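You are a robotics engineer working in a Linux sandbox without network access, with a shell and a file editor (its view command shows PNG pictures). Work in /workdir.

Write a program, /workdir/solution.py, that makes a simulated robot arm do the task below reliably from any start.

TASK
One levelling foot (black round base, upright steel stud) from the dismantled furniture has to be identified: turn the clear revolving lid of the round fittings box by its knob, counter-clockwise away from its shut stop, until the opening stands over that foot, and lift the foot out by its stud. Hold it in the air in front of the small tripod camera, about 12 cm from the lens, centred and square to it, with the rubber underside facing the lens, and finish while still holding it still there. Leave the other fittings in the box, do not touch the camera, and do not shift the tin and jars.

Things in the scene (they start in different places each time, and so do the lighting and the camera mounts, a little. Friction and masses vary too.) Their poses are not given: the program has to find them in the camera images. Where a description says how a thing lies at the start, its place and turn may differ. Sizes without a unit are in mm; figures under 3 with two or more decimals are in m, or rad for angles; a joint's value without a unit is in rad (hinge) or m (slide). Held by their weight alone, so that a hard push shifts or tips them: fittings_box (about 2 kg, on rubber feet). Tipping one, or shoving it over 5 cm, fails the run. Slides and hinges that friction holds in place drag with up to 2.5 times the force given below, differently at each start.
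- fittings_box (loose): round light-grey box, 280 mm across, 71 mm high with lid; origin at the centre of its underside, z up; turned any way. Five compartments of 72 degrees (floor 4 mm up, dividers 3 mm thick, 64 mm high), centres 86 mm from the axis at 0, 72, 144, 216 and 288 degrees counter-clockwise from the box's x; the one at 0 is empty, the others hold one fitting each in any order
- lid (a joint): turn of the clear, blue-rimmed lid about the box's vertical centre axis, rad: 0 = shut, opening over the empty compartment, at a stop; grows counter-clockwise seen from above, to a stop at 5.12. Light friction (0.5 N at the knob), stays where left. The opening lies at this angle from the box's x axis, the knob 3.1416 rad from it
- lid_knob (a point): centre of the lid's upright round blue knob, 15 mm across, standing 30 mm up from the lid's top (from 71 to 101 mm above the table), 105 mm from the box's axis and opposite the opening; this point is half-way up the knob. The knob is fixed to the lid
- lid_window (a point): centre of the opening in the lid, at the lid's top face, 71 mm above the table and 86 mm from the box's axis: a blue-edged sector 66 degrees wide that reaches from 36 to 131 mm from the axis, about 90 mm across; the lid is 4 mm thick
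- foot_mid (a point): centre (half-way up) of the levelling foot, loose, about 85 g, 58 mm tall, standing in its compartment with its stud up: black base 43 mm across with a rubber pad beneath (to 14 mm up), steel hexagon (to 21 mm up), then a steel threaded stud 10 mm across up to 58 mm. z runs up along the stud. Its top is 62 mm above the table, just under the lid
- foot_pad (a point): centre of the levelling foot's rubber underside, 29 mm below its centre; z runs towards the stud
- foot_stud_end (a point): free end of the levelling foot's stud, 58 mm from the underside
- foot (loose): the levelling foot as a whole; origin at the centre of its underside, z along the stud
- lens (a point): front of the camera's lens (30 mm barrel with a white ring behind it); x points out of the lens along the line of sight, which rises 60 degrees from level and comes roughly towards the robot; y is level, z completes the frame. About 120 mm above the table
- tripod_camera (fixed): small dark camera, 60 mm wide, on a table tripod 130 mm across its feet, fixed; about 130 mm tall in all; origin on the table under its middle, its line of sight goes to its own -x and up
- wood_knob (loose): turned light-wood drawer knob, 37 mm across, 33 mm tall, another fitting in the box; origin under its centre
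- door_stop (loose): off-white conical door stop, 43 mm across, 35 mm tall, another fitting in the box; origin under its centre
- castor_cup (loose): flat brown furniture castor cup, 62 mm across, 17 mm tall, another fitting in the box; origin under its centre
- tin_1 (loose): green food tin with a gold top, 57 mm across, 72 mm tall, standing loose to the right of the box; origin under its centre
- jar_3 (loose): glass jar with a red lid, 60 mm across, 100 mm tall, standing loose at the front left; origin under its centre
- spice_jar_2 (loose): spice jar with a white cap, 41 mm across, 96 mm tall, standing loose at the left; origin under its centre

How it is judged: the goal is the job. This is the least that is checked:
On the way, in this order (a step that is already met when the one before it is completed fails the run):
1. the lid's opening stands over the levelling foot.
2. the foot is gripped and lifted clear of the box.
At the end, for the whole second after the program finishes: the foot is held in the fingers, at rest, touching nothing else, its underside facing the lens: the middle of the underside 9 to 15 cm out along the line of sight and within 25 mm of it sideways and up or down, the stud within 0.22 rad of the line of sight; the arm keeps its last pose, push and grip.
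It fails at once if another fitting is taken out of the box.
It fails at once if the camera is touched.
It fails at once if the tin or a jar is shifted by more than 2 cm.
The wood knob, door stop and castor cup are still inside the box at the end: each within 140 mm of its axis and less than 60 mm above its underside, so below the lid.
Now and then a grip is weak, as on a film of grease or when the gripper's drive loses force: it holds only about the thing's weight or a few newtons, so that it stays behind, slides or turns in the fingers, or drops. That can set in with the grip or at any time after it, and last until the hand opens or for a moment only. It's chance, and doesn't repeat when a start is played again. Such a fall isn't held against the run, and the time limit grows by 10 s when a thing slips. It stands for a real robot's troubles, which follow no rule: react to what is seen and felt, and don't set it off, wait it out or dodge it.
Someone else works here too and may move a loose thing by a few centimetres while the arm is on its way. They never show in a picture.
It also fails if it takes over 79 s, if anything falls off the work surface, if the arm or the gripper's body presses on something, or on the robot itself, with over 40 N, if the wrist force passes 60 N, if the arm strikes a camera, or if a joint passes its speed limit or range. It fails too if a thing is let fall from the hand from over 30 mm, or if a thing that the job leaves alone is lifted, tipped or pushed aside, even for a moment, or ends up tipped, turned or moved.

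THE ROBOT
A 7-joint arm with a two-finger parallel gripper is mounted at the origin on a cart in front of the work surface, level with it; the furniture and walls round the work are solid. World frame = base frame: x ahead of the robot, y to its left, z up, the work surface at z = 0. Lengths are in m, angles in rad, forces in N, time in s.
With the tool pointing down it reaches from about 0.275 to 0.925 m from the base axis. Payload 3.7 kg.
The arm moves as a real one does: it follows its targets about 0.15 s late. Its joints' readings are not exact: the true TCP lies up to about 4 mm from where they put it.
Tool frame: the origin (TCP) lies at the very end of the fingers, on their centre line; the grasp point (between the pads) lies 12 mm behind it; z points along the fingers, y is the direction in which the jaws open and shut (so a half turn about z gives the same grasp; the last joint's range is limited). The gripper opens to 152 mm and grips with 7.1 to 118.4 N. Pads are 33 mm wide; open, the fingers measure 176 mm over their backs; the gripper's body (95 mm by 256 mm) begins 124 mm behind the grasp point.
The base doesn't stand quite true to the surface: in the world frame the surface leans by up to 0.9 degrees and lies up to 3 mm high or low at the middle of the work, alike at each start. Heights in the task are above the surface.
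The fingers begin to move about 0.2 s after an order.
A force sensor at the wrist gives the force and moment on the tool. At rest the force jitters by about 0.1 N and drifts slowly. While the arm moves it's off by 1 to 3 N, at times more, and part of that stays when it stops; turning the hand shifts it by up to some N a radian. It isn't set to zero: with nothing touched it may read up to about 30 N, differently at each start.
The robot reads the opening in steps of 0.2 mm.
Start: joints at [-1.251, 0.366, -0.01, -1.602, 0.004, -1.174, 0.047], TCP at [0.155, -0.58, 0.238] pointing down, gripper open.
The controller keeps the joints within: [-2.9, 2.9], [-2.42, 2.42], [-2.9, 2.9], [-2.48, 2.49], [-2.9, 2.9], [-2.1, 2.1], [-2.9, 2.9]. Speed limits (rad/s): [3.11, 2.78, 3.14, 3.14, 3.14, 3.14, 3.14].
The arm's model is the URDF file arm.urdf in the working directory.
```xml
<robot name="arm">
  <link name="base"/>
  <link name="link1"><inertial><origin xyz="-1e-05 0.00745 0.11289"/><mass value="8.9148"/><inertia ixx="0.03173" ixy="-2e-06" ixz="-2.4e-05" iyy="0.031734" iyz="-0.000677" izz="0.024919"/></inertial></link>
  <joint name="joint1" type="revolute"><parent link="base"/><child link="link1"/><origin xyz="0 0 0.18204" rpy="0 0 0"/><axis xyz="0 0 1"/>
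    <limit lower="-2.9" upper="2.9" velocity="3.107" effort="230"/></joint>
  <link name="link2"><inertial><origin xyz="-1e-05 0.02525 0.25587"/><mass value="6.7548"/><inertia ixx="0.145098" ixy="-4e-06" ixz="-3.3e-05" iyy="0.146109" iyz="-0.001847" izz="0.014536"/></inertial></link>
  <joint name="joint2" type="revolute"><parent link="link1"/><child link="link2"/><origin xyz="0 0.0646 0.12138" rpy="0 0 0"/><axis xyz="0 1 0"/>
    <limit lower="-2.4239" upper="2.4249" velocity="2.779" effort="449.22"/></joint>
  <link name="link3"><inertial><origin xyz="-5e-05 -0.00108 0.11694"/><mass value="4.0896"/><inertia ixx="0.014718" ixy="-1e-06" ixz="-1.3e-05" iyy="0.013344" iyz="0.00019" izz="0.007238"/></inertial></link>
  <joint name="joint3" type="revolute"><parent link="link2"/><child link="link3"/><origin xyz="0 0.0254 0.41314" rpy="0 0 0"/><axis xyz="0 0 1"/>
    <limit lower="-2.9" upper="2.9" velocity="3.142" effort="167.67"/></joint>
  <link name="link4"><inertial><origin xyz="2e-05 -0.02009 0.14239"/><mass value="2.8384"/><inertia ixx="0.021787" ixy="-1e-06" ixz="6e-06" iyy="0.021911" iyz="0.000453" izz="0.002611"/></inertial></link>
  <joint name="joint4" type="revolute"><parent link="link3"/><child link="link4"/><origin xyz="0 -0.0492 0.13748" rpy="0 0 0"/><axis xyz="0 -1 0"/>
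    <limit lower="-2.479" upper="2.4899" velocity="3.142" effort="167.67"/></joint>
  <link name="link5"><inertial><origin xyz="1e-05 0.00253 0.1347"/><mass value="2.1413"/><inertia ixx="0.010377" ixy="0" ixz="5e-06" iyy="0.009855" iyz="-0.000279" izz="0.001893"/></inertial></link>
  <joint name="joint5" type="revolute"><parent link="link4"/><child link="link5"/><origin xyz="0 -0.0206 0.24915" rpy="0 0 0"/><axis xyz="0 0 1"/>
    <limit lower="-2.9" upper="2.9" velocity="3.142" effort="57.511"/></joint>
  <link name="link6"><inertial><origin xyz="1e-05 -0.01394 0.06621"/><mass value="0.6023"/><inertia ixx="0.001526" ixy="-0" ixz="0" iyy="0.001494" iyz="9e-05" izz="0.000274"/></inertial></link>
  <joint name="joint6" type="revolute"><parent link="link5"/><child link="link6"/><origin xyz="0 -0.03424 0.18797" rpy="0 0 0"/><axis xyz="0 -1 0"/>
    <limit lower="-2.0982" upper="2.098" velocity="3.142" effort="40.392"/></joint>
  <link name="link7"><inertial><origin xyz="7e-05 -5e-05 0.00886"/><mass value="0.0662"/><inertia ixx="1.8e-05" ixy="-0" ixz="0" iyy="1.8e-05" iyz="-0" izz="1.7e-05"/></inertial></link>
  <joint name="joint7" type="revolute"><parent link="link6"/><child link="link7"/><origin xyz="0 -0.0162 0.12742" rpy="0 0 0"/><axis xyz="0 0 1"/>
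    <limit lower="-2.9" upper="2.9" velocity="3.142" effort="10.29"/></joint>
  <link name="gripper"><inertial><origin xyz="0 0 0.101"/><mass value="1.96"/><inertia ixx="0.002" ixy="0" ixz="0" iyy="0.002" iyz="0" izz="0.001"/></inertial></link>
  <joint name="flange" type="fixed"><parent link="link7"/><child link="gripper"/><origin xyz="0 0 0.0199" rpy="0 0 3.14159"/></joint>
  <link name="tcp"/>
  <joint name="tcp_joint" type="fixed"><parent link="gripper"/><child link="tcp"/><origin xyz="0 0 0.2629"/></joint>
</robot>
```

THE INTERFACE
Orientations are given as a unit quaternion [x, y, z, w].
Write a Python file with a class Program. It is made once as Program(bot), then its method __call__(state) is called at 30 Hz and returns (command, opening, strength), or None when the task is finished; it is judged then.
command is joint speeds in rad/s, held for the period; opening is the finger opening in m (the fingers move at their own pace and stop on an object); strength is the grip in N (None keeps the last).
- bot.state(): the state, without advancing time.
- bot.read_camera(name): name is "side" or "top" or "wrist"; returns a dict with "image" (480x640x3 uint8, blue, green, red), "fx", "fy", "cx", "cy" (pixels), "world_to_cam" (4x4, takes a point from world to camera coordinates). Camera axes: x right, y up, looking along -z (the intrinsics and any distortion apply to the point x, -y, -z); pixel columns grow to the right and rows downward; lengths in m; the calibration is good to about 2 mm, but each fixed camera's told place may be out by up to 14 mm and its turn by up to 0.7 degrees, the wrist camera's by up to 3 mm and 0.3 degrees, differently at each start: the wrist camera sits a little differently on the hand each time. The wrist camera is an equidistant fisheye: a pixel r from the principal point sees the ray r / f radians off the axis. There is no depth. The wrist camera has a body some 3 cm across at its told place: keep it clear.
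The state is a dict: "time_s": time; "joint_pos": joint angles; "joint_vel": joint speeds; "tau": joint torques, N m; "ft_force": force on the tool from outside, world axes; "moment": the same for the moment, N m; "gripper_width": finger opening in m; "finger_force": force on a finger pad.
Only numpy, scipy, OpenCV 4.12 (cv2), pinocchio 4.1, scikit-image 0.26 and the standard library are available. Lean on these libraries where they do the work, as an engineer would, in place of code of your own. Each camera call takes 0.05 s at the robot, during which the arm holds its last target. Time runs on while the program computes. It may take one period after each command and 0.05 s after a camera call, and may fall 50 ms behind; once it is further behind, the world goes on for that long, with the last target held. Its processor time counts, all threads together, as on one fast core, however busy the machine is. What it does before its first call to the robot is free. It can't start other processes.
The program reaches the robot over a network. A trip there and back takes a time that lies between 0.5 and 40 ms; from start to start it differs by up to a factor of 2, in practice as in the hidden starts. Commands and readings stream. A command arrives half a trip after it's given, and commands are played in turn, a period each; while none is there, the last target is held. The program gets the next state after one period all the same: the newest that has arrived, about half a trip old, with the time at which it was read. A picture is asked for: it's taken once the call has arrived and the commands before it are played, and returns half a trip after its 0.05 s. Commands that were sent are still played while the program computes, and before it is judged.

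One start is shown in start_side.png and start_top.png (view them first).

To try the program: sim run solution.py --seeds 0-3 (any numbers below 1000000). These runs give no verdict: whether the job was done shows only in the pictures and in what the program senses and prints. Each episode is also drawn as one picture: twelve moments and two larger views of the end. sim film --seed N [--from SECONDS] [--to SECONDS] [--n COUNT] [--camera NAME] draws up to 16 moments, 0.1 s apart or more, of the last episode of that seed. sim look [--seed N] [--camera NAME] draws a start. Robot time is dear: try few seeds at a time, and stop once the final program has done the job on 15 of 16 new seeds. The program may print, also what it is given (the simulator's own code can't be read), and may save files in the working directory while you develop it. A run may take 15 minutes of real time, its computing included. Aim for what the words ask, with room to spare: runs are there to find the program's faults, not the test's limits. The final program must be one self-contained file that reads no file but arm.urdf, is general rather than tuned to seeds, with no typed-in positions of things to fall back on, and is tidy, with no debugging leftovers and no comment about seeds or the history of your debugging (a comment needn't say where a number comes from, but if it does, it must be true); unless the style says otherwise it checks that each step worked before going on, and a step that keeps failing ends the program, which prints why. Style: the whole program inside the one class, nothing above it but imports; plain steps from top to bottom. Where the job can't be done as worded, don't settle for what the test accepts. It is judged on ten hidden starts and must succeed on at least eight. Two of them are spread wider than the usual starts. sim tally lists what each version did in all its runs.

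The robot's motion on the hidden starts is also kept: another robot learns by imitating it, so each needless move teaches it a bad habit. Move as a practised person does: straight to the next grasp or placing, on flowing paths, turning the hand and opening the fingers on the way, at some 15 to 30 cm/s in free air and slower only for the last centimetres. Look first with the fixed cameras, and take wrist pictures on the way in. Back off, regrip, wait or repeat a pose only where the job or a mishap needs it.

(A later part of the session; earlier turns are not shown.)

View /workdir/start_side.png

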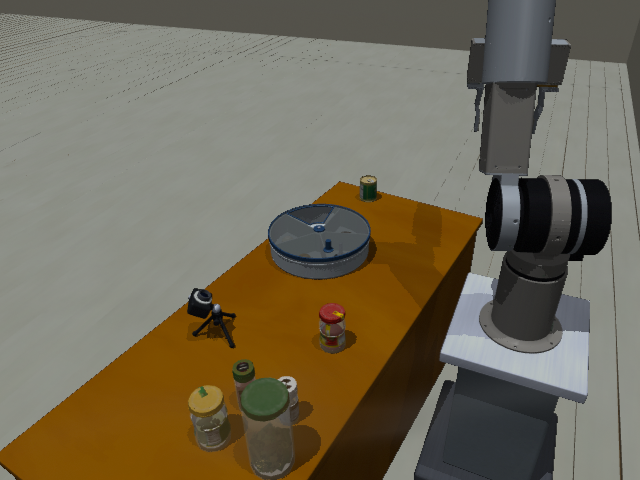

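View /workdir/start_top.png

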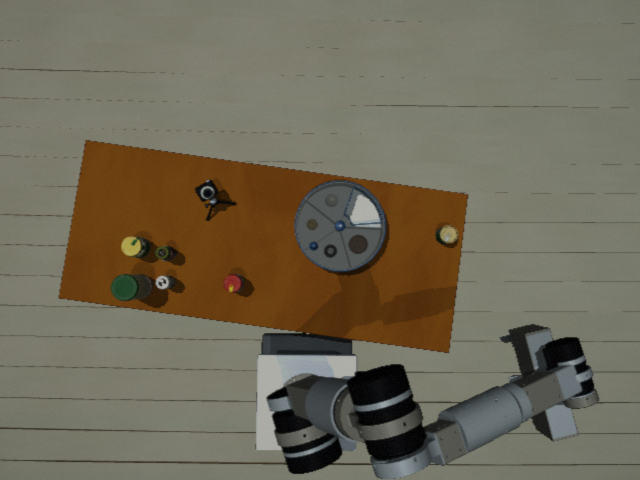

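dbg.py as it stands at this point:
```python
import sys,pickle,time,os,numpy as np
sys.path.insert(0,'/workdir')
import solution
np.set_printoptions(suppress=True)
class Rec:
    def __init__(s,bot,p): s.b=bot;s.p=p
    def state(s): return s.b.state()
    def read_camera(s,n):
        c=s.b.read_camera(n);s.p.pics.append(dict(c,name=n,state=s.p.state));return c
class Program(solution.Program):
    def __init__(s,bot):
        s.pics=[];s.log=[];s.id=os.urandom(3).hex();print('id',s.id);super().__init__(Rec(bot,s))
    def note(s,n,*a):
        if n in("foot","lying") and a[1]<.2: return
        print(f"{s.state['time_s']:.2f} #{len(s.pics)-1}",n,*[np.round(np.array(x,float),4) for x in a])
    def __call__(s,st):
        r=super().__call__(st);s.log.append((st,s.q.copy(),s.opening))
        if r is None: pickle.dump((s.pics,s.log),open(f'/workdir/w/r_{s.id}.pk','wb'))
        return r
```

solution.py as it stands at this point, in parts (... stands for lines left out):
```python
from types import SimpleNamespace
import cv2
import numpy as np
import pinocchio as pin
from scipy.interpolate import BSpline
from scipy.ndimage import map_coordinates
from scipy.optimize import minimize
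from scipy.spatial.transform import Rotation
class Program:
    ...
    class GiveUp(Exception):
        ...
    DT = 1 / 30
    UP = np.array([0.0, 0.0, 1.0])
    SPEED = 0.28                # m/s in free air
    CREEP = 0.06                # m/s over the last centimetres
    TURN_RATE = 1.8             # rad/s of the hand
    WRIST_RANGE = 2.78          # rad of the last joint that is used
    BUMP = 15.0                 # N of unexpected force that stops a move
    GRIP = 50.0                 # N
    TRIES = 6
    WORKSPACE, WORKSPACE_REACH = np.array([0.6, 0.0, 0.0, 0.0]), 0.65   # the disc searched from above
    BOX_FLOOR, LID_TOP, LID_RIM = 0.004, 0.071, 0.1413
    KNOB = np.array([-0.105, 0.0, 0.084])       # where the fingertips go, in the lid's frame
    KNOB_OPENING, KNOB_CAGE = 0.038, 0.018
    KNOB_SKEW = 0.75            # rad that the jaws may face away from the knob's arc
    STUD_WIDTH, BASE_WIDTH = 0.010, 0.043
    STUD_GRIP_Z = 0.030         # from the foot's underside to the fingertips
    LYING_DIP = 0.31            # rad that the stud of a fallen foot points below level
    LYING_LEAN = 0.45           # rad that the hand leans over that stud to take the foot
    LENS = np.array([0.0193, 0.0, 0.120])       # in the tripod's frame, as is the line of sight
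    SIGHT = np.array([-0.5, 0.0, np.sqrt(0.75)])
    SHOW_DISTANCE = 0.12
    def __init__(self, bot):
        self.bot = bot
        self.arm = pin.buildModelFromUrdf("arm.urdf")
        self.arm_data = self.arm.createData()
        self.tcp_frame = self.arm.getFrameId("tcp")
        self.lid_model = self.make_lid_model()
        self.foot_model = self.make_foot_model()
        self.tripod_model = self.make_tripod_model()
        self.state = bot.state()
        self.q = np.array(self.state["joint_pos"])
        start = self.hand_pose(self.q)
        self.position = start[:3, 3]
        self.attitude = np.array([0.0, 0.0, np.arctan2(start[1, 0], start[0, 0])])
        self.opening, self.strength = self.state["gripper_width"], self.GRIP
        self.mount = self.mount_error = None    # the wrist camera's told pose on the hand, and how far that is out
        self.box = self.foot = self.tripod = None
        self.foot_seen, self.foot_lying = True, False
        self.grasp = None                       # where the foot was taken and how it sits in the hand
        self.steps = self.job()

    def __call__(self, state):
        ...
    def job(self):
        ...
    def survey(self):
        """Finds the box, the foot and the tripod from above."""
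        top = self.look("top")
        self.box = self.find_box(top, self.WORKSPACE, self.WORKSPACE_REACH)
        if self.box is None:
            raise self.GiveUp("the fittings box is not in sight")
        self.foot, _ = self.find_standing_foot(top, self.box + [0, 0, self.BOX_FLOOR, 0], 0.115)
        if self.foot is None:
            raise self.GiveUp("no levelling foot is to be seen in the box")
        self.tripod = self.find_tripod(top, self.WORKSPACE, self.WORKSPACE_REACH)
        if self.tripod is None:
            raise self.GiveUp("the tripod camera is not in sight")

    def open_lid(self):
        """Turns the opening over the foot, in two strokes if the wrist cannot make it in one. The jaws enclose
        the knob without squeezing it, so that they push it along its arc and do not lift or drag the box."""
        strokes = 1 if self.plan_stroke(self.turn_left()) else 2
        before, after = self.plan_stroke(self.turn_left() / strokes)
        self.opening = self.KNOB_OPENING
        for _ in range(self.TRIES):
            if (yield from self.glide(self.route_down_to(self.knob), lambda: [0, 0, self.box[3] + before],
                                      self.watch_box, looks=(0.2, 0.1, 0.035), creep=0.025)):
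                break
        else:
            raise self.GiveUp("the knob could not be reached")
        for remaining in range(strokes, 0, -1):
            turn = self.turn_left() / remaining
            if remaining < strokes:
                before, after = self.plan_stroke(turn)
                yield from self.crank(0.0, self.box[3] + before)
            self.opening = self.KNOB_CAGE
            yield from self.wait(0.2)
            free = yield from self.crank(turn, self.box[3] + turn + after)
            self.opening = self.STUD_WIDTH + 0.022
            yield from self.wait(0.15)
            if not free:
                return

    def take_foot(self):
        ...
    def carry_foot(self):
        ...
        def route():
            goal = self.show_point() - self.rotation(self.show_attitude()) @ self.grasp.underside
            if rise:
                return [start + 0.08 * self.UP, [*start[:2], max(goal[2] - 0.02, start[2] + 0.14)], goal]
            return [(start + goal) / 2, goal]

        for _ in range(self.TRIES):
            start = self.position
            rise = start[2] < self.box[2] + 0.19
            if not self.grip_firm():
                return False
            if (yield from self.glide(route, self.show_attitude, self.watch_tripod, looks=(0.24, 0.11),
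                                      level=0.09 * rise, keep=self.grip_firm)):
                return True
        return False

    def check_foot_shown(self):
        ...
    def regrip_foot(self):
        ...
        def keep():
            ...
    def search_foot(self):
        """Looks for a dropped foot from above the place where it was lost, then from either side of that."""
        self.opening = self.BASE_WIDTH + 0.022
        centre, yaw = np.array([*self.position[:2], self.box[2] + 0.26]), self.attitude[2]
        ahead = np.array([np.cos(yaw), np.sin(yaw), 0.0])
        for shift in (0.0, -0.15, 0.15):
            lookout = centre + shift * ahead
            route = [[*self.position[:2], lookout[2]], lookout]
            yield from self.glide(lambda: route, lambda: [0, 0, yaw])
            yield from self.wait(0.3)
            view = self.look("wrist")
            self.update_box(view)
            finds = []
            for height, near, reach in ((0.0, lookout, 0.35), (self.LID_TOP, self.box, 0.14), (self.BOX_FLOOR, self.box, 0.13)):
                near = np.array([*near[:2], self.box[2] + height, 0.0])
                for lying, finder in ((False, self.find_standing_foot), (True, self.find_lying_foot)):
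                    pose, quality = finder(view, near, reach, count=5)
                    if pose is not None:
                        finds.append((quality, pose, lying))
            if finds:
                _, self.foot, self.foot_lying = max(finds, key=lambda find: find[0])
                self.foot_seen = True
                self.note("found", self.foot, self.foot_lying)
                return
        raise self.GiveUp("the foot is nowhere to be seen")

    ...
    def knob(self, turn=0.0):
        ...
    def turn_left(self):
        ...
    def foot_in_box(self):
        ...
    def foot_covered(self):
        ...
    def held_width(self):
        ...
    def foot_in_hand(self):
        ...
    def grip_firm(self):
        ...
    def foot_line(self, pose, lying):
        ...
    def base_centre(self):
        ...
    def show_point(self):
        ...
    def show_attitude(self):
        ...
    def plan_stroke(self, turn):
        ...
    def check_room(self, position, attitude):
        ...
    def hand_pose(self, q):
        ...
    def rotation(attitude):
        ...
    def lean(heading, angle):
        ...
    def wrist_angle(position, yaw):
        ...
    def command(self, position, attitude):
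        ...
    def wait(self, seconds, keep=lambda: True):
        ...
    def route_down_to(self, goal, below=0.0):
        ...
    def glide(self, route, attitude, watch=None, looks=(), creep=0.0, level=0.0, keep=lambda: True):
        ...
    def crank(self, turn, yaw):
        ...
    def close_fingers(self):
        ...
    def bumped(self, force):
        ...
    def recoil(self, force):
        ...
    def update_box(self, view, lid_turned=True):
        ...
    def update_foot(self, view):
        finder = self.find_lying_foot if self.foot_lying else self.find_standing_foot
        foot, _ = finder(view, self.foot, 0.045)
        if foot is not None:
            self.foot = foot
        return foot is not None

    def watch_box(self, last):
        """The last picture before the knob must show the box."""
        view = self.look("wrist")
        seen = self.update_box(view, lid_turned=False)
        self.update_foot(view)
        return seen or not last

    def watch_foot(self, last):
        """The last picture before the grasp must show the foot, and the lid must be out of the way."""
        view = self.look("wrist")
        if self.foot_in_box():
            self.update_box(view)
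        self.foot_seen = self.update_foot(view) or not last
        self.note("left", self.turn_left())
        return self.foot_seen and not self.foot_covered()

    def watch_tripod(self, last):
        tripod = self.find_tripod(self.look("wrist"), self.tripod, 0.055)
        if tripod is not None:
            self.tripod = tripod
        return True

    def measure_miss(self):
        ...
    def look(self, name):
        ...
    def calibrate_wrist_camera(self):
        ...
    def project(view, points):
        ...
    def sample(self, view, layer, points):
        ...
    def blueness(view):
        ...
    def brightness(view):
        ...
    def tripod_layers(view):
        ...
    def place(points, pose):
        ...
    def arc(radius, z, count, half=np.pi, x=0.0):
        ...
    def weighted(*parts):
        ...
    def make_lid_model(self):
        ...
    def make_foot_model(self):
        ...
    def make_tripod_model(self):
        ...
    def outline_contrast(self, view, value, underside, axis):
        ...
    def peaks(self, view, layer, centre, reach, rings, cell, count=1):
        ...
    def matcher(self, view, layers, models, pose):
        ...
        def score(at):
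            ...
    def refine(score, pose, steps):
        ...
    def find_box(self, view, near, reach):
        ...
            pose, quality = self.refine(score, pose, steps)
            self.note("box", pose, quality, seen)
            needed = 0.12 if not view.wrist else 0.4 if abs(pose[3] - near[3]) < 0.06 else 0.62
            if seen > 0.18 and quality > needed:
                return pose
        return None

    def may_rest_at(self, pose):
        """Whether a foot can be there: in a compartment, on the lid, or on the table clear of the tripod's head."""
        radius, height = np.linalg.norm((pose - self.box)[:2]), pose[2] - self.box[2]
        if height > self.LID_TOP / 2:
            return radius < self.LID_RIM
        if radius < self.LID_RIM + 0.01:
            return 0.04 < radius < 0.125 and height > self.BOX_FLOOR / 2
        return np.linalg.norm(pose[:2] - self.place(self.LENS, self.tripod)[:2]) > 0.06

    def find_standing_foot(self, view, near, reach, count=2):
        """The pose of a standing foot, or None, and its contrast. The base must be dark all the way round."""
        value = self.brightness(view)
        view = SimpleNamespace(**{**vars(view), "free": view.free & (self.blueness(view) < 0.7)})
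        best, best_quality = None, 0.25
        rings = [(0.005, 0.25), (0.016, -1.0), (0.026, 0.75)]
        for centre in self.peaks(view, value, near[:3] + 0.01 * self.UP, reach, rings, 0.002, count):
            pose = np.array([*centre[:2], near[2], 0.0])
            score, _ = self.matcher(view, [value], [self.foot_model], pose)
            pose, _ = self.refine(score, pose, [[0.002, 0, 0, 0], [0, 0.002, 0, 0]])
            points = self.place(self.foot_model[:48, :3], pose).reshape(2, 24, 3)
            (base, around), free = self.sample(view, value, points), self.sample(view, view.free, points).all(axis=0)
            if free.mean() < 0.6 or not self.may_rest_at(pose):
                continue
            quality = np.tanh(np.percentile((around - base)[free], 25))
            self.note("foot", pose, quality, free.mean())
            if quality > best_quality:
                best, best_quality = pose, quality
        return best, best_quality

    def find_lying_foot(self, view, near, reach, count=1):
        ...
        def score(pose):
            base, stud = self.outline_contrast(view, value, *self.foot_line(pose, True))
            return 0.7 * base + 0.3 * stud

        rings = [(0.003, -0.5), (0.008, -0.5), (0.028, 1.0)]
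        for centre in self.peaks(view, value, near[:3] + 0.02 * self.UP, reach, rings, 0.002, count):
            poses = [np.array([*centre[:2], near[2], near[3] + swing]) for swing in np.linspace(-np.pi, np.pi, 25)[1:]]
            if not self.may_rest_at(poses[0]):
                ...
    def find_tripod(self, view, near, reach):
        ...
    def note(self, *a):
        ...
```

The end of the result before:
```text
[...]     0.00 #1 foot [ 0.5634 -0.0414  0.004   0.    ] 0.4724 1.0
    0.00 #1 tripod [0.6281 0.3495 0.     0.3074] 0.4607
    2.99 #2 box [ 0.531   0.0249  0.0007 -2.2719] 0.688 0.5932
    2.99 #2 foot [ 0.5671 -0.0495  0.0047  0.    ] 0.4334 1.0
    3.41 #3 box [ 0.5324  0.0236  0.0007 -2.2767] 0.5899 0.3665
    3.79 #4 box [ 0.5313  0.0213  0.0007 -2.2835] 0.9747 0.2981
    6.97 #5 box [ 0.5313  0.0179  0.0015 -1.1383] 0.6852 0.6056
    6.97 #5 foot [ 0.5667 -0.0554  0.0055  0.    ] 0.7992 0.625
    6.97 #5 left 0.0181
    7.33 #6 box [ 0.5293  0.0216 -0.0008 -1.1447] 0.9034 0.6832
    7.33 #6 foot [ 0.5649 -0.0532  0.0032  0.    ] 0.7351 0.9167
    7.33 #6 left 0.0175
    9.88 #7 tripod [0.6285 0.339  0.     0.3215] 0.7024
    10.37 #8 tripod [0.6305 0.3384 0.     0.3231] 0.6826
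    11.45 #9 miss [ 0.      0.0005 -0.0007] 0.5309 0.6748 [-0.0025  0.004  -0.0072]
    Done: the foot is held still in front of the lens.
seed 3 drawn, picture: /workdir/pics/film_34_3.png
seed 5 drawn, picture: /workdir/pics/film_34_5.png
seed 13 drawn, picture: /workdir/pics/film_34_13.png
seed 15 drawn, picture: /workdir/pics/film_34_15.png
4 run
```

```bash
cd /workdir; python3 - <<'E'
s=open('solution.py').read()
def R(a,b):
    global s
    assert s.count(a)==1,a
    s=s.replace(a,b)
R("looks=(0.24, 0.11),","looks=(0.17, 0.08),")
R('''                                      level=0.09 * rise, keep=self.grip_firm)):
                return True
        return False
''','''                                      level=0.09 * rise, keep=self.grip_firm)) and self.lens_seen:
                return True
        raise self.GiveUp("the foot could not be lined up with the lens")
''')
R('''        tripod = self.find_tripod(self.look("wrist"), self.tripod, 0.055)
        if tripod is not None:
            self.tripod = tripod
        return True
''','''        self.update_tripod(self.look("wrist"))
        return True
''')
R('''    def watch_box(self, last):''','''    def update_tripod(self, view):
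        tripod = self.find_tripod(view, self.tripod, 0.055)
        if tripod is not None:
            self.tripod, self.lens_seen = tripod, True

    def watch_box(self, last):''')
R('''            self.update_box(view)
            finds''','''            self.update_box(view)
            self.update_tripod(view)
            finds''')
R("self.foot_seen, self.foot_lying = True, False","self.foot_seen, self.foot_lying, self.lens_seen = True, False, False")
R("            turn = self.turn_left() / remaining\n","            turn = self.turn_left() / remaining + 0.012     # the knob trails by its play between the jaws\n")
open('solution.py','w').write(s)
E
cat > inj.py <<'E'
import sys;sys.path.insert(0,'/workdir')
import dbg,numpy as np
def make(mode,dist,dur=99):
  class Program(dbg.Program):
    t0=None;over=False
    def __call__(s,st):
        if s.t0 is None and s.grasp is not None and np.linalg.norm(s.position-s.grasp.position)>dist: s.t0=st['time_s'];print('INJECT',mode,s.t0,s.position)
        on=s.t0 is not None and not s.over
        if on and (s.opening>0 or st['time_s']>s.t0+dur): s.over=True;on=False
        if on and mode=='weak': st=dict(st,finger_force=9.)
        r=super().__call__(st)
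        if r and on and mode=='drop': r=(r[0],.014,r[2])
        return r
  return Program
E
mk(){ echo "import sys;sys.path.insert(0,'/workdir')
import inj
Program=inj.make($2)" > $1.py; }
mk t_weak "'weak',.25"; mk t_stay "'drop',.0005,.25"; mk t_drop "'drop',.3,.15"
(sim run t_weak.py --seeds 13; sim run t_stay.py --seeds 13; sim run t_drop.py --seeds 3) | grep -v "^    [0-6]\.[0-9]* #"
```

```text
seed 13: ran (17.17 s, 0.07 s of it while the program computed)
  peaks (forces smoothed over 0.04 s; joint_speed as a share of its limit): {'wrist_N': 7.49, 'joint_speed': 0.59}
  printed:
    id 81a22f
    7.22 #5 box [ 0.5032 -0.0518  0.0017  1.0717] 0.907 0.5528
    7.22 #5 foot [0.5451 0.0232 0.0057 0.    ] 0.8172 1.0
    7.22 #5 left -0.0105
    7.61 #6 box [ 0.5034 -0.0521  0.0017  1.0697] 0.9569 0.3385
    7.61 #6 foot [0.5459 0.0227 0.0057 0.    ] 0.751 0.8333
    7.61 #6 left -0.0157
    10.03 #7 tripod [0.5606 0.2938 0.     0.1481] 0.8716
    INJECT weak 10.1833 [0.53134282 0.17360484 0.23722797]
    The grip is failing: putting the foot back to grip it afresh.
    14.35 #8 tripod [0.5603 0.294  0.     0.142 ] 0.8249
    14.73 #9 tripod [0.5616 0.2936 0.     0.1483] 0.8477
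    15.72 #10 miss [-0.0012 -0.0014  0.0013] 0.4924 0.6032 [-0.0019 -0.0003 -0.0008]
    Done: the foot is held still in front of the lens.
seed 13 drawn, picture: /workdir/pics/film_35_13.png
1 run
seed 13: ran (15.38 s, 0.07 s of it while the program computed)
  peaks (forces smoothed over 0.04 s; joint_speed as a share of its limit): {'wrist_N': 4.88, 'joint_speed': 0.59}
  printed:
    id 85a900
    7.22 #5 box [ 0.5032 -0.0518  0.0017  1.0717] 0.907 0.5528
    7.22 #5 foot [0.5451 0.0232 0.0057 0.    ] 0.8172 1.0
    7.22 #5 left -0.0105
    7.61 #6 box [ 0.5034 -0.0521  0.0017  1.0697] 0.9569 0.3385
    7.61 #6 foot [0.5459 0.0227 0.0057 0.    ] 0.751 0.8333
    7.61 #6 left -0.0157
    INJECT drop 8.8667 [0.54590567 0.02269039 0.03645186]
    The grip is failing: putting the foot back to grip it afresh.
    The foot has left the fingers.
    9.77 #7 box [ 0.503  -0.0521  0.0017  1.0663] 0.9855 0.3385
    9.77 #7 left -0.0123
    10.22 #8 box [ 0.5032 -0.0521  0.0017  1.0669] 0.9623 0.3447
    10.22 #8 foot [0.5412 0.0228 0.0057 0.    ] 0.7464 0.7917
    10.22 #8 left 0.0345
    12.63 #9 tripod [0.5606 0.2941 0.     0.1504] 0.8736
    12.98 #10 tripod [0.5619 0.2939 0.     0.1475] 0.858
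    13.93 #11 miss [-0.0011 -0.0007  0.0002] 0.4924 0.6105 [-0.0022 -0.0005 -0.0008]
    Done: the foot is held still in front of the lens.
seed 13 drawn, picture: /workdir/pics/film_36_13.png
1 run
seed 3: ran (17.84 s, 0.32 s of it while the program computed)
  peaks (forces smoothed over 0.04 s; joint_speed as a share of its limit): {'wrist_N': 5.87, 'joint_speed': 0.6}
  printed:
    id e7ce49
    7.03 #5 box [ 0.5003 -0.1808  0.0025  4.001 ] 0.9612 0.677
    7.03 #5 left -0.0268
    7.42 #6 box [ 0.4999 -0.1803  0.0025  3.9998] 0.9308 0.7081
    7.42 #6 foot [ 0.442  -0.2442  0.0065  0.    ] 0.8863 0.875
    7.42 #6 left -0.0228
    INJECT drop 10.1667 [ 0.47962182 -0.01105432  0.23253495]
    The grip is failing: putting the foot back to grip it afresh.
    The foot has left the fingers.
    11.47 #7 box [ 0.4849 -0.2583  0.0025  3.9998] 0.0 0.0
    11.47 #7 tripod [0.5756 0.3112 0.     0.3648] 0.8854
    11.47 #7 foot [0.4266 0.0901 0.0025 0.    ] 0.7926 1.0
    11.47 #7 lying [0.6614 0.3395 0.0025 1.6645] 0.3991
    11.47 #7 lying [0.6605 0.3419 0.0025 1.9315] 0.3994
    11.47 #7 lying [0.6576 0.3368 0.0025 3.2173] 0.4213
    11.47 #7 lying [ 0.4368  0.1075  0.0025 -1.3022] 0.2741
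    11.47 #7 lying [ 0.4367  0.1075  0.0025 -1.2983] 0.274
    11.47 #7 found [0.4266 0.0901 0.0025 0.    ] 0.0
    12.46 #8 foot [0.4257 0.0909 0.0025 0.    ] 0.7976 1.0
    12.46 #8 left 4.1213
    12.84 #9 foot [0.426  0.0911 0.0025 0.    ] 0.7947 0.875
    12.84 #9 left 4.12
    15.06 #10 tripod [0.5765 0.3116 0.     0.3508] 0.8854
    15.44 #11 tripod [0.5779 0.3105 0.     0.3677] 0.8494
    16.39 #12 miss [-0.0021  0.0005 -0.0022] 0.4912 0.7017 [ 0.0075 -0.      0.0052]
    Done: the foot is held still in front of the lens.
seed 3 drawn, picture: /workdir/pics/film_37_3.png
1 run
```

```bash
cd /workdir; python3 - <<'E'
s=open('solution.py').read()
def R(a,b):
    global s
    assert s.count(a)==1,a
    s=s.replace(a,b)
R('''    def may_rest_at(self, pose):
        """Whether a foot can be there: in a compartment, on the lid, or on the table clear of the tripod's head."""
''','''    def may_be_foot(self, view, pose):
        """Whether a foot can be there: in a compartment, on the lid, or on the table and not behind the tripod."""
''')
R('''        return np.linalg.norm(pose[:2] - self.place(self.LENS, self.tripod)[:2]) > 0.06
''','''        if self.tripod is None:
            return False
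        ray = pose[:3] - view.pose[:3, 3]
        parts = self.place(np.array([[0.034, 0.0, 0.094], [0.0, 0.0, 0.05]]), self.tripod) - pose[:3]
        return np.all(np.linalg.norm(np.cross(parts, ray), axis=1) > np.array([0.05, 0.025]) * np.linalg.norm(ray))
''')
R("self.may_rest_at(pose)","self.may_be_foot(view, pose)");R("self.may_rest_at(poses[0])","self.may_be_foot(view, poses[0])")
open('solution.py','w').write(s)
E
mk(){ echo "import sys;sys.path.insert(0,'/workdir')
import inj
Program=inj.make($2)" > $1.py; }
mk t_drop "'drop',.28,.15"; sed -i 's/r=(r\[0\],.014,r\[2\])/r=(r[0],.016,r[2])/' inj.py
sim run t_drop.py --seeds 0,2,14,16 | awk '/^seed/{p=0;print} /INJECT/{p=1} p||/peaks| id /'
```

```text
seed 0: ran (29.23 s, 1.85 s of it while the program computed)
  peaks (forces smoothed over 0.04 s; joint_speed as a share of its limit): {'wrist_N': 5.73, 'joint_speed': 0.73}
    id 70c02b
    INJECT drop 10.8083 [0.54970502 0.08338421 0.23618048]
    10.91 #7 tripod [0.5804 0.2935 0.     0.6173] 0.9702
    The grip is failing: putting the foot back to grip it afresh.
    The foot has left the fingers.
    12.12 #8 box [ 0.4953 -0.2744  0.0022  1.0841] 0.0 0.0
    12.12 #8 tripod [0.5817 0.295  0.     0.6289] 0.94
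    12.12 #8 lying [ 0.4886  0.1526  0.0022 -2.2462] 0.6486
    12.12 #8 lying [0.4881 0.1522 0.0022 0.7405] 0.4451
    12.12 #8 lying [ 0.4887  0.1524  0.0022 -2.25  ] 0.6478
    12.12 #8 lying [0.4658 0.4203 0.0022 1.5897] 0.2542
    12.12 #8 lying [ 0.4642  0.4239  0.0022 -1.0938] 0.2774
    12.12 #8 lying [0.4676 0.4211 0.0022 1.2963] 0.2675
    12.12 #8 lying [ 0.54    0.3091  0.0022 -0.2764] 0.2184
    12.12 #8 lying [0.5354 0.3176 0.0022 0.234 ] 0.2178
    12.12 #8 lying [0.5363 0.3103 0.0022 0.0027] 0.2885
    12.12 #8 found [ 0.4886  0.1526  0.0022 -2.2462] 1.0
    13.30 #9 lying [ 0.4884  0.1536  0.0022 -2.2433] 0.6819
    13.30 #9 lying [ 0.4886  0.1534  0.0022 -2.2581] 0.6861
    13.30 #9 lying [ 0.4884  0.1539  0.0022 -2.3196] 0.6631
    13.30 #9 left 0.5486
    13.72 #10 lying [ 0.48    0.1696  0.0022 -0.8497] 0.2394
    13.72 #10 lying [ 0.4824  0.1633  0.0022 -3.3034] 0.2347
    13.72 #10 lying [ 0.4831  0.1654  0.0022 -1.1692] 0.2263
    13.72 #10 left 0.5486
    15.40 #11 box [ 0.4953 -0.2744  0.0022  1.0841] 0.0 0.0
    15.40 #11 tripod [0.5819 0.2961 0.     0.6325] 0.9302
    15.40 #11 lying [0.4899 0.155  0.0022 0.8268] 0.4466
    15.40 #11 lying [0.4883 0.1525 0.0022 1.0321] 0.4331
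    15.40 #11 lying [ 0.4874  0.1408  0.0022 -1.1931] 0.3274
    15.40 #11 lying [0.4681 0.4234 0.0022 1.7389] 0.2305
    15.40 #11 lying [0.4701 0.4217 0.0022 1.0494] 0.2447
    15.40 #11 lying [0.468  0.4228 0.0022 1.4574] 0.2599
    15.40 #11 found [0.4899 0.155  0.0022 0.8268] 1.0
    16.37 #12 lying [0.4882 0.154  0.0022 1.1266] 0.36
    16.37 #12 lying [0.4835 0.1512 0.0022 0.2586] 0.245
    16.37 #12 left 0.5446
    16.72 #13 lying [ 0.4779  0.1554  0.0022 -0.7992] 0.2158
    16.72 #13 lying [0.4658 0.1549 0.0022 0.8533] 0.3046
    16.72 #13 left 0.5446
    18.37 #14 box [ 0.4953 -0.2744  0.0022  1.0841] 0.0 0.0
    18.37 #14 tripod [0.5818 0.2961 0.     0.623 ] 0.9197
    18.37 #14 lying [0.4897 0.1547 0.0022 0.8479] 0.434
    18.37 #14 lying [0.489  0.1545 0.0022 0.9108] 0.4323
    18.37 #14 lying [ 0.4888  0.154   0.0022 -2.3036] 0.6323
    18.37 #14 lying [0.4674 0.4242 0.0022 1.6947] 0.2244
    18.37 #14 lying [0.4658 0.4126 0.0022 1.3292] 0.3239
    18.37 #14 lying [0.468  0.4211 0.0022 1.3156] 0.2724
    18.37 #14 found [ 0.4888  0.154   0.0022 -2.3036] 1.0
    19.32 #15 lying [ 0.4827  0.167   0.0022 -1.8671] 0.2046
    19.32 #15 lying [ 0.4825  0.1598  0.0022 -0.7039] 0.2037
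    19.32 #15 left 0.548
    19.67 #16 left 0.548
    21.32 #17 box [ 0.4953 -0.2744  0.0022  1.0841] 0.0 0.0
    21.32 #17 tripod [0.582  0.2962 0.     0.6285] 0.9257
    21.32 #17 lying [0.4891 0.1544 0.0022 0.9614] 0.443
    21.32 #17 lying [0.4888 0.1442 0.0022 2.7299] 0.2551
    21.32 #17 lying [ 0.4869  0.1422  0.0022 -1.1794] 0.3371
    21.32 #17 lying [0.4679 0.4234 0.0022 1.4502] 0.2525
    21.32 #17 lying [ 0.4718  0.4248  0.0022 -0.7188] 0.2138
    21.32 #17 lying [0.464  0.4131 0.0022 1.0285] 0.4228
    21.32 #17 lying [ 0.6022 -0.0618  0.0732 -0.893 ] 0.2125
    21.32 #17 found [0.4891 0.1544 0.0022 0.9614] 1.0
    22.28 #18 lying [0.4881 0.1538 0.0022 1.1299] 0.3371
    22.28 #18 lying [0.4886 0.1551 0.0022 0.9475] 0.365
    22.28 #18 lying [0.4837 0.1513 0.0022 0.2671] 0.2397
    22.28 #18 left 0.547
    22.64 #19 lying [0.4887 0.1553 0.0022 0.3747] 0.3773
    22.64 #19 lying [0.4754 0.137  0.0022 0.1639] 0.3173
    22.64 #19 lying [0.4819 0.1471 0.0022 0.8134] 0.3441
    22.64 #19 left 0.547
    24.29 #20 box [ 0.4953 -0.2744  0.0022  1.0841] 0.0 0.0
    24.29 #20 tripod [0.5818 0.2962 0.     0.6313] 0.9299
    24.29 #20 lying [ 0.4827  0.1493  0.0022 -1.0648] 0.2753
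    24.29 #20 lying [ 0.4852  0.1452  0.0022 -1.3686] 0.3275
    24.29 #20 lying [0.4854 0.1457 0.0022 1.4409] 0.2612
    24.29 #20 lying [ 0.4658  0.436   0.0022 -1.5   ] 0.3151
    24.29 #20 lying [ 0.4701  0.4279  0.0022 -0.8944] 0.2207
    24.29 #20 lying [0.4681 0.4231 0.0022 1.3655] 0.2673
    25.93 #21 box [ 0.5121 -0.1943  0.0022  1.0812] 0.8278 0.4348
    25.93 #21 foot [0.408  0.3768 0.0022 0.    ] 0.213 1.0
    25.93 #21 lying [ 0.4854  0.155   0.0022 -2.3245] 0.6213
    25.93 #21 lying [0.4843 0.1499 0.0022 0.6276] 0.3862
    25.93 #21 lying [ 0.4855  0.1551  0.0022 -2.3277] 0.621
    25.93 #21 lying [0.5901 0.2663 0.0022 2.6852] 0.3529
    25.93 #21 lying [0.5901 0.2664 0.0022 2.6855] 0.3528
    25.93 #21 lying [0.587  0.2697 0.0022 0.9833] 0.372
    25.93 #21 lying [ 0.5253  0.3046  0.0022 -0.3142] 0.3002
    25.93 #21 lying [0.5301 0.3135 0.0022 1.0276] 0.2578
    25.93 #21 lying [ 0.5297  0.3132  0.0022 -0.5925] 0.2583
    25.93 #21 lying [0.5786 0.2193 0.0022 1.3529] 0.3136
    25.93 #21 lying [0.5809 0.2192 0.0022 1.4146] 0.3087
    25.93 #21 lying [ 0.4953 -0.0878  0.0732 -1.3219] 0.302
    25.93 #21 lying [ 0.5044 -0.0922  0.0732  3.2848] 0.2093
    25.93 #21 lying [ 0.5079 -0.0863  0.0732 -1.6573] 0.2596
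    25.93 #21 lying [ 0.5584 -0.1485  0.0732  3.0406] 0.2202
    25.93 #21 lying [ 0.6    -0.1087  0.0732  2.1327] 0.2935
    25.93 #21 lying [ 0.6003 -0.1088  0.0732  2.1297] 0.2937
    25.93 #21 lying [ 0.6014 -0.1094  0.0732 -2.4917] 0.2142
    25.93 #21 lying [ 0.5663 -0.0704  0.0732 -0.7409] 0.2194
    25.93 #21 lying [ 0.5811 -0.071   0.0732  2.861 ] 0.2184
    25.93 #21 lying [ 0.5868 -0.0778  0.0732  2.7327] 0.2111
    25.93 #21 lying [ 0.5126 -0.1159  0.0062 -2.9891] 0.2468
    25.93 #21 lying [ 0.5062 -0.1118  0.0062 -1.3642] 0.3047
    25.93 #21 lying [ 0.5156 -0.1163  0.0062 -1.5853] 0.273
    25.93 #21 lying [ 0.5593 -0.1742  0.0062  0.3174] 0.2008
    25.93 #21 found [ 0.4854  0.155   0.0022 -2.3245] 1.0
    27.37 #22 lying [ 0.4916  0.1636  0.0022 -4.3408] 0.2443
    27.37 #22 lying [ 0.4899  0.1676  0.0022 -1.0461] 0.3418
    27.37 #22 lying [ 0.4905  0.1664  0.0022 -1.1211] 0.3539
    27.37 #22 left 0.5658
    27.75 #23 left 0.5658
    Stopped: the foot was not taken and held in 6 tries.
seed 2: ran (12.67 s, 0.39 s of it while the program computed)
  peaks (forces smoothed over 0.04 s; joint_speed as a share of its limit): {'wrist_N': 5.85, 'joint_speed': 0.58}
    id 3e5fb0
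    INJECT drop 9.7667 [ 0.54157709 -0.10774593  0.23254507]
    The grip is failing: putting the foot back to grip it afresh.
    The foot has left the fingers.
    11.03 #7 box [ 0.4721 -0.2582 -0.     -0.6625] 0.8857 0.0404
    11.03 #7 tripod [0.5817 0.1548 0.     0.3567] 0.8278
    11.03 #7 lying [ 0.4864 -0.0239 -0.     -2.3306] 0.3647
    11.03 #7 lying [ 0.4865 -0.0239 -0.     -2.3294] 0.3648
    11.03 #7 lying [ 0.4791 -0.0188 -0.      0.2504] 0.3496
    11.03 #7 lying [ 0.534   0.1889 -0.     -0.934 ] 0.2536
    11.03 #7 lying [ 0.5488  0.1714 -0.      0.6535] 0.3724
    11.03 #7 lying [ 0.5534  0.1981 -0.     -0.8578] 0.4987
    11.03 #7 lying [ 0.5227 -0.1478  0.071   1.9519] 0.2409
    11.03 #7 lying [ 0.5175 -0.149   0.071   2.0774] 0.282
    11.03 #7 lying [ 0.4588 -0.1275  0.071   0.8658] 0.2032
    11.03 #7 lying [ 0.4914 -0.1556  0.004   0.1581] 0.2095
    11.03 #7 lying [ 0.4854 -0.1581  0.004  -0.1795] 0.2216
    11.03 #7 lying [ 0.4876 -0.1558  0.004  -0.0024] 0.2277
    11.03 #7 lying [ 0.5131 -0.1789  0.004   2.0242] 0.3266
    11.03 #7 lying [ 0.5127 -0.1792  0.004   2.0094] 0.3278
    11.03 #7 lying [ 0.5127 -0.1879  0.004   1.9188] 0.3044
    11.03 #7 found [ 0.5534  0.1981 -0.     -0.8578] 1.0
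    Stopped: the foot has fallen too near the camera to be taken without touching it.
seed 14: ran (22.04 s, 0.71 s of it while the program computed)
  peaks (forces smoothed over 0.04 s; joint_speed as a share of its limit): {'wrist_N': 6.98, 'joint_speed': 0.79}
    id 4987ec
    INJECT drop 10.7 [0.59985918 0.02430175 0.23809694]
    The grip is failing: putting the foot back to grip it afresh.
    The foot has left the fingers.
    12.00 #8 box [ 0.5409 -0.2316  0.0025  6.0429] 0.0 0.0
    12.00 #8 tripod [0.6285 0.168  0.     0.2069] 0.6317
    12.00 #8 lying [ 0.5206  0.1124  0.0025 -2.3658] 0.5238
    12.00 #8 lying [0.5216 0.1135 0.0025 0.8293] 0.3487
    12.00 #8 lying [0.5213 0.1135 0.0025 0.8535] 0.3481
    12.00 #8 lying [0.6092 0.1322 0.0025 0.0187] 0.243
    12.00 #8 lying [0.6093 0.1322 0.0025 0.0185] 0.2429
    12.00 #8 lying [0.6179 0.131  0.0025 2.705 ] 0.2702
    12.00 #8 lying [0.2447 0.1462 0.0025 0.1137] 0.2895
    12.00 #8 lying [ 0.2497  0.1479  0.0025 -1.8955] 0.2092
    12.00 #8 found [ 0.5206  0.1124  0.0025 -2.3658] 1.0
    13.14 #9 lying [0.5205 0.1126 0.0025 0.7185] 0.4966
    13.14 #9 lying [ 0.5207  0.113   0.0025 -2.3728] 0.5973
    13.14 #9 lying [ 0.5208  0.1131  0.0025 -2.3703] 0.5972
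    13.14 #9 left 1.9423
    13.53 #10 lying [ 0.5153  0.1595  0.0025 -1.4362] 0.2673
    13.53 #10 lying [ 0.5152  0.1594  0.0025 -1.4362] 0.267
    13.53 #10 lying [ 0.5147  0.1541  0.0025 -1.7152] 0.2609
    13.53 #10 left 1.9423
    15.21 #11 box [ 0.5601 -0.1533  0.0025  6.0378] 0.8037 0.2236
    15.21 #11 tripod [0.6289 0.1687 0.     0.1993] 0.6298
    15.21 #11 lying [0.388  0.4241 0.0025 0.0262] 0.2878
    15.21 #11 lying [0.388  0.4241 0.0025 0.0272] 0.288
    15.21 #11 lying [0.3881 0.4241 0.0025 0.0294] 0.2879
    15.21 #11 lying [0.5212 0.1133 0.0025 0.8741] 0.3348
    15.21 #11 lying [ 0.5206  0.1129  0.0025 -2.362 ] 0.4878
    15.21 #11 lying [0.5218 0.114  0.0025 0.7949] 0.3381
    15.21 #11 lying [0.471  0.4321 0.0025 2.4423] 0.2487
    15.21 #11 lying [0.4682 0.4348 0.0025 1.517 ] 0.2842
    15.21 #11 lying [0.4702 0.4318 0.0025 1.3377] 0.2573
    15.21 #11 lying [ 0.6876 -0.1524  0.0735  1.3226] 0.243
    15.21 #11 lying [ 0.691  -0.1455  0.0735 -1.578 ] 0.2731
    15.21 #11 lying [ 0.6883 -0.1123  0.0735  2.9883] 0.2166
    15.21 #11 lying [ 0.6793 -0.1188  0.0735 -1.7153] 0.2349
    15.21 #11 lying [ 0.682  -0.0785  0.0735 -2.2373] 0.224
    15.21 #11 lying [ 0.6826 -0.0828  0.0735 -2.3504] 0.2243
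    15.21 #11 lying [ 0.6535 -0.1776  0.0065  0.5539] 0.2216
    15.21 #11 found [ 0.5206  0.1129  0.0025 -2.362 ] 1.0
    16.18 #12 lying [0.5225 0.114  0.0025 0.5613] 0.4545
    16.18 #12 lying [ 0.5125  0.11    0.0025 -0.1278] 0.3174
    16.18 #12 left 1.9557
    16.57 #13 lying [ 0.5204  0.1135  0.0025 -2.3702] 0.5558
    16.57 #13 lying [0.518  0.1115 0.0025 3.6111] 0.3311
    16.57 #13 lying [ 0.5204  0.1136  0.0025 -2.3714] 0.5558
    16.57 #13 left 1.9637
    18.62 #14 tripod [0.6297 0.1705 0.     0.2075] 0.756
    19.38 #15 tripod [0.6302 0.1712 0.     0.2182] 0.5736
    20.59 #16 miss [ 0.0038  0.0036 -0.0027] 0.3596 0.5504 [0.0098 0.0033 0.0018]
    Done: the foot is held still in front of the lens.
seed 16: ran (25.45 s, 1.37 s of it while the program computed)
  peaks (forces smoothed over 0.04 s; joint_speed as a share of its limit): {'wrist_N': 5.7, 'joint_speed': 0.78}
    id ba5bd7
    INJECT drop 14.0583 [ 0.51217572 -0.00705302  0.23682413]
    14.12 #7 tripod [0.5865 0.198  0.     0.3342] 0.8484
    The grip is failing: putting the foot back to grip it afresh.
    The foot has left the fingers.
    15.38 #8 box [ 0.5491 -0.1388  0.0044  4.0845] 0.9212 0.0559
    15.38 #8 tripod [0.5876 0.1977 0.     0.3367] 0.8081
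    15.38 #8 lying [ 0.4658  0.0534  0.0044 -1.7204] 0.2557
    15.38 #8 lying [ 0.4704  0.0594  0.0044 -2.5462] 0.533
    15.38 #8 lying [0.4701 0.0586 0.0044 0.7537] 0.4052
    15.38 #8 lying [ 0.1937 -0.053   0.0044 -2.1234] 0.2745
    15.38 #8 lying [ 0.1946 -0.0595  0.0044  2.2294] 0.3229
    15.38 #8 lying [ 0.1961 -0.0546  0.0044  1.8689] 0.3374
    15.38 #8 found [ 0.4704  0.0594  0.0044 -2.5462] 1.0
    16.50 #9 lying [ 0.4694  0.0591  0.0044 -2.5207] 0.3625
    16.50 #9 lying [0.4694 0.0588 0.0044 0.5864] 0.347
    16.50 #9 left 4.1706
    16.92 #10 lying [ 0.4873  0.0551  0.0044 -3.75  ] 0.2277
    16.92 #10 left 4.1706
    18.60 #11 box [ 0.5478 -0.1389  0.0083  4.0505] 0.8398 0.4814
    18.60 #11 tripod [0.5867 0.1974 0.     0.341 ] 0.7735
    18.60 #11 lying [0.4155 0.4008 0.0083 1.3516] 0.381
    18.60 #11 lying [0.4151 0.4009 0.0083 1.3807] 0.3722
    18.60 #11 lying [0.4173 0.3952 0.0083 1.2017] 0.3901
    18.60 #11 lying [0.566  0.2154 0.0083 0.73  ] 0.2896
    18.60 #11 lying [ 0.5628  0.2215  0.0083 -1.0425] 0.2945
    18.60 #11 lying [ 0.5611  0.2205  0.0083 -2.0257] 0.3692
    20.25 #12 box [ 0.547  -0.1379  0.006   4.0459] 0.779 1.0
    20.25 #12 lying [0.5496 0.2356 0.006  0.3629] 0.3362
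    20.25 #12 lying [ 0.5493  0.2222  0.006  -0.9743] 0.3168
    20.25 #12 lying [0.5531 0.2206 0.006  0.7554] 0.38
    20.25 #12 lying [0.4639 0.0575 0.006  0.7863] 0.296
    20.25 #12 lying [ 0.4669  0.0591  0.006  -2.533 ] 0.5025
    20.25 #12 lying [ 0.467   0.0588  0.006  -2.4385] 0.5148
    20.25 #12 lying [0.2243 0.0732 0.006  1.3262] 0.2084
    20.25 #12 lying [0.5847 0.1449 0.006  1.8246] 0.3339
    20.25 #12 lying [0.5594 0.1543 0.006  0.6271] 0.345
    20.25 #12 lying [0.5757 0.1528 0.006  2.6551] 0.3485
    20.25 #12 lying [ 0.1677  0.1212  0.006  -1.6867] 0.26
    20.25 #12 lying [ 0.1695  0.1174  0.006  -0.0084] 0.2488
    20.25 #12 lying [ 0.6187 -0.0514  0.077   1.5163] 0.2309
    20.25 #12 lying [ 0.5279 -0.1756  0.077  -1.4942] 0.2282
    20.25 #12 lying [ 0.45   -0.201   0.077   2.3787] 0.2274
    20.25 #12 lying [ 0.4483 -0.2013  0.077  -0.4411] 0.2119
    20.25 #12 lying [ 0.4702 -0.2257  0.077  -1.045 ] 0.2094
    20.25 #12 lying [ 0.4693 -0.2205  0.077   2.4293] 0.2488
    20.25 #12 lying [ 0.5152 -0.242   0.077   2.5121] 0.2191
    20.25 #12 lying [ 0.5084 -0.2401  0.077  -0.9987] 0.2149
    20.25 #12 lying [ 0.5111 -0.2382  0.077  -2.8053] 0.2132
    20.25 #12 found [ 0.467   0.0588  0.006  -2.4385] 1.0
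    21.70 #13 lying [ 0.473   0.0652  0.006  -1.7573] 0.2726
    21.70 #13 lying [ 0.474   0.0614  0.006  -2.9911] 0.2803
    21.70 #13 left 4.1947
    22.09 #14 lying [ 0.488   0.0467  0.006  -3.9035] 0.2269
    22.09 #14 left 4.1947
    23.77 #15 box [ 0.5486 -0.1397  0.006   4.0571] 0.8266 0.4193
    23.77 #15 tripod [0.5871 0.1978 0.     0.3566] 0.8478
    23.77 #15 lying [0.4187 0.3945 0.006  1.2252] 0.3727
    23.77 #15 lying [0.4102 0.3941 0.006  1.0359] 0.3047
    23.77 #15 lying [0.418  0.3943 0.006  1.1883] 0.3713
    23.77 #15 lying [ 0.5645  0.2224  0.006  -1.0561] 0.2839
    23.77 #15 lying [ 0.571   0.2253  0.006  -1.0686] 0.4446
    23.77 #15 lying [ 0.56    0.2219  0.006  -2.0358] 0.3647
    23.77 #15 found [ 0.571   0.2253  0.006  -1.0686] 1.0
    Stopped: the foot has fallen too near the camera to be taken without touching it.
seed 0 drawn, picture: /workdir/pics/film_41_0.png
seed 2 drawn, picture: /workdir/pics/film_41_2.png
seed 14 drawn, picture: /workdir/pics/film_41_14.png
seed 16 drawn, picture: /workdir/pics/film_41_16.png
```

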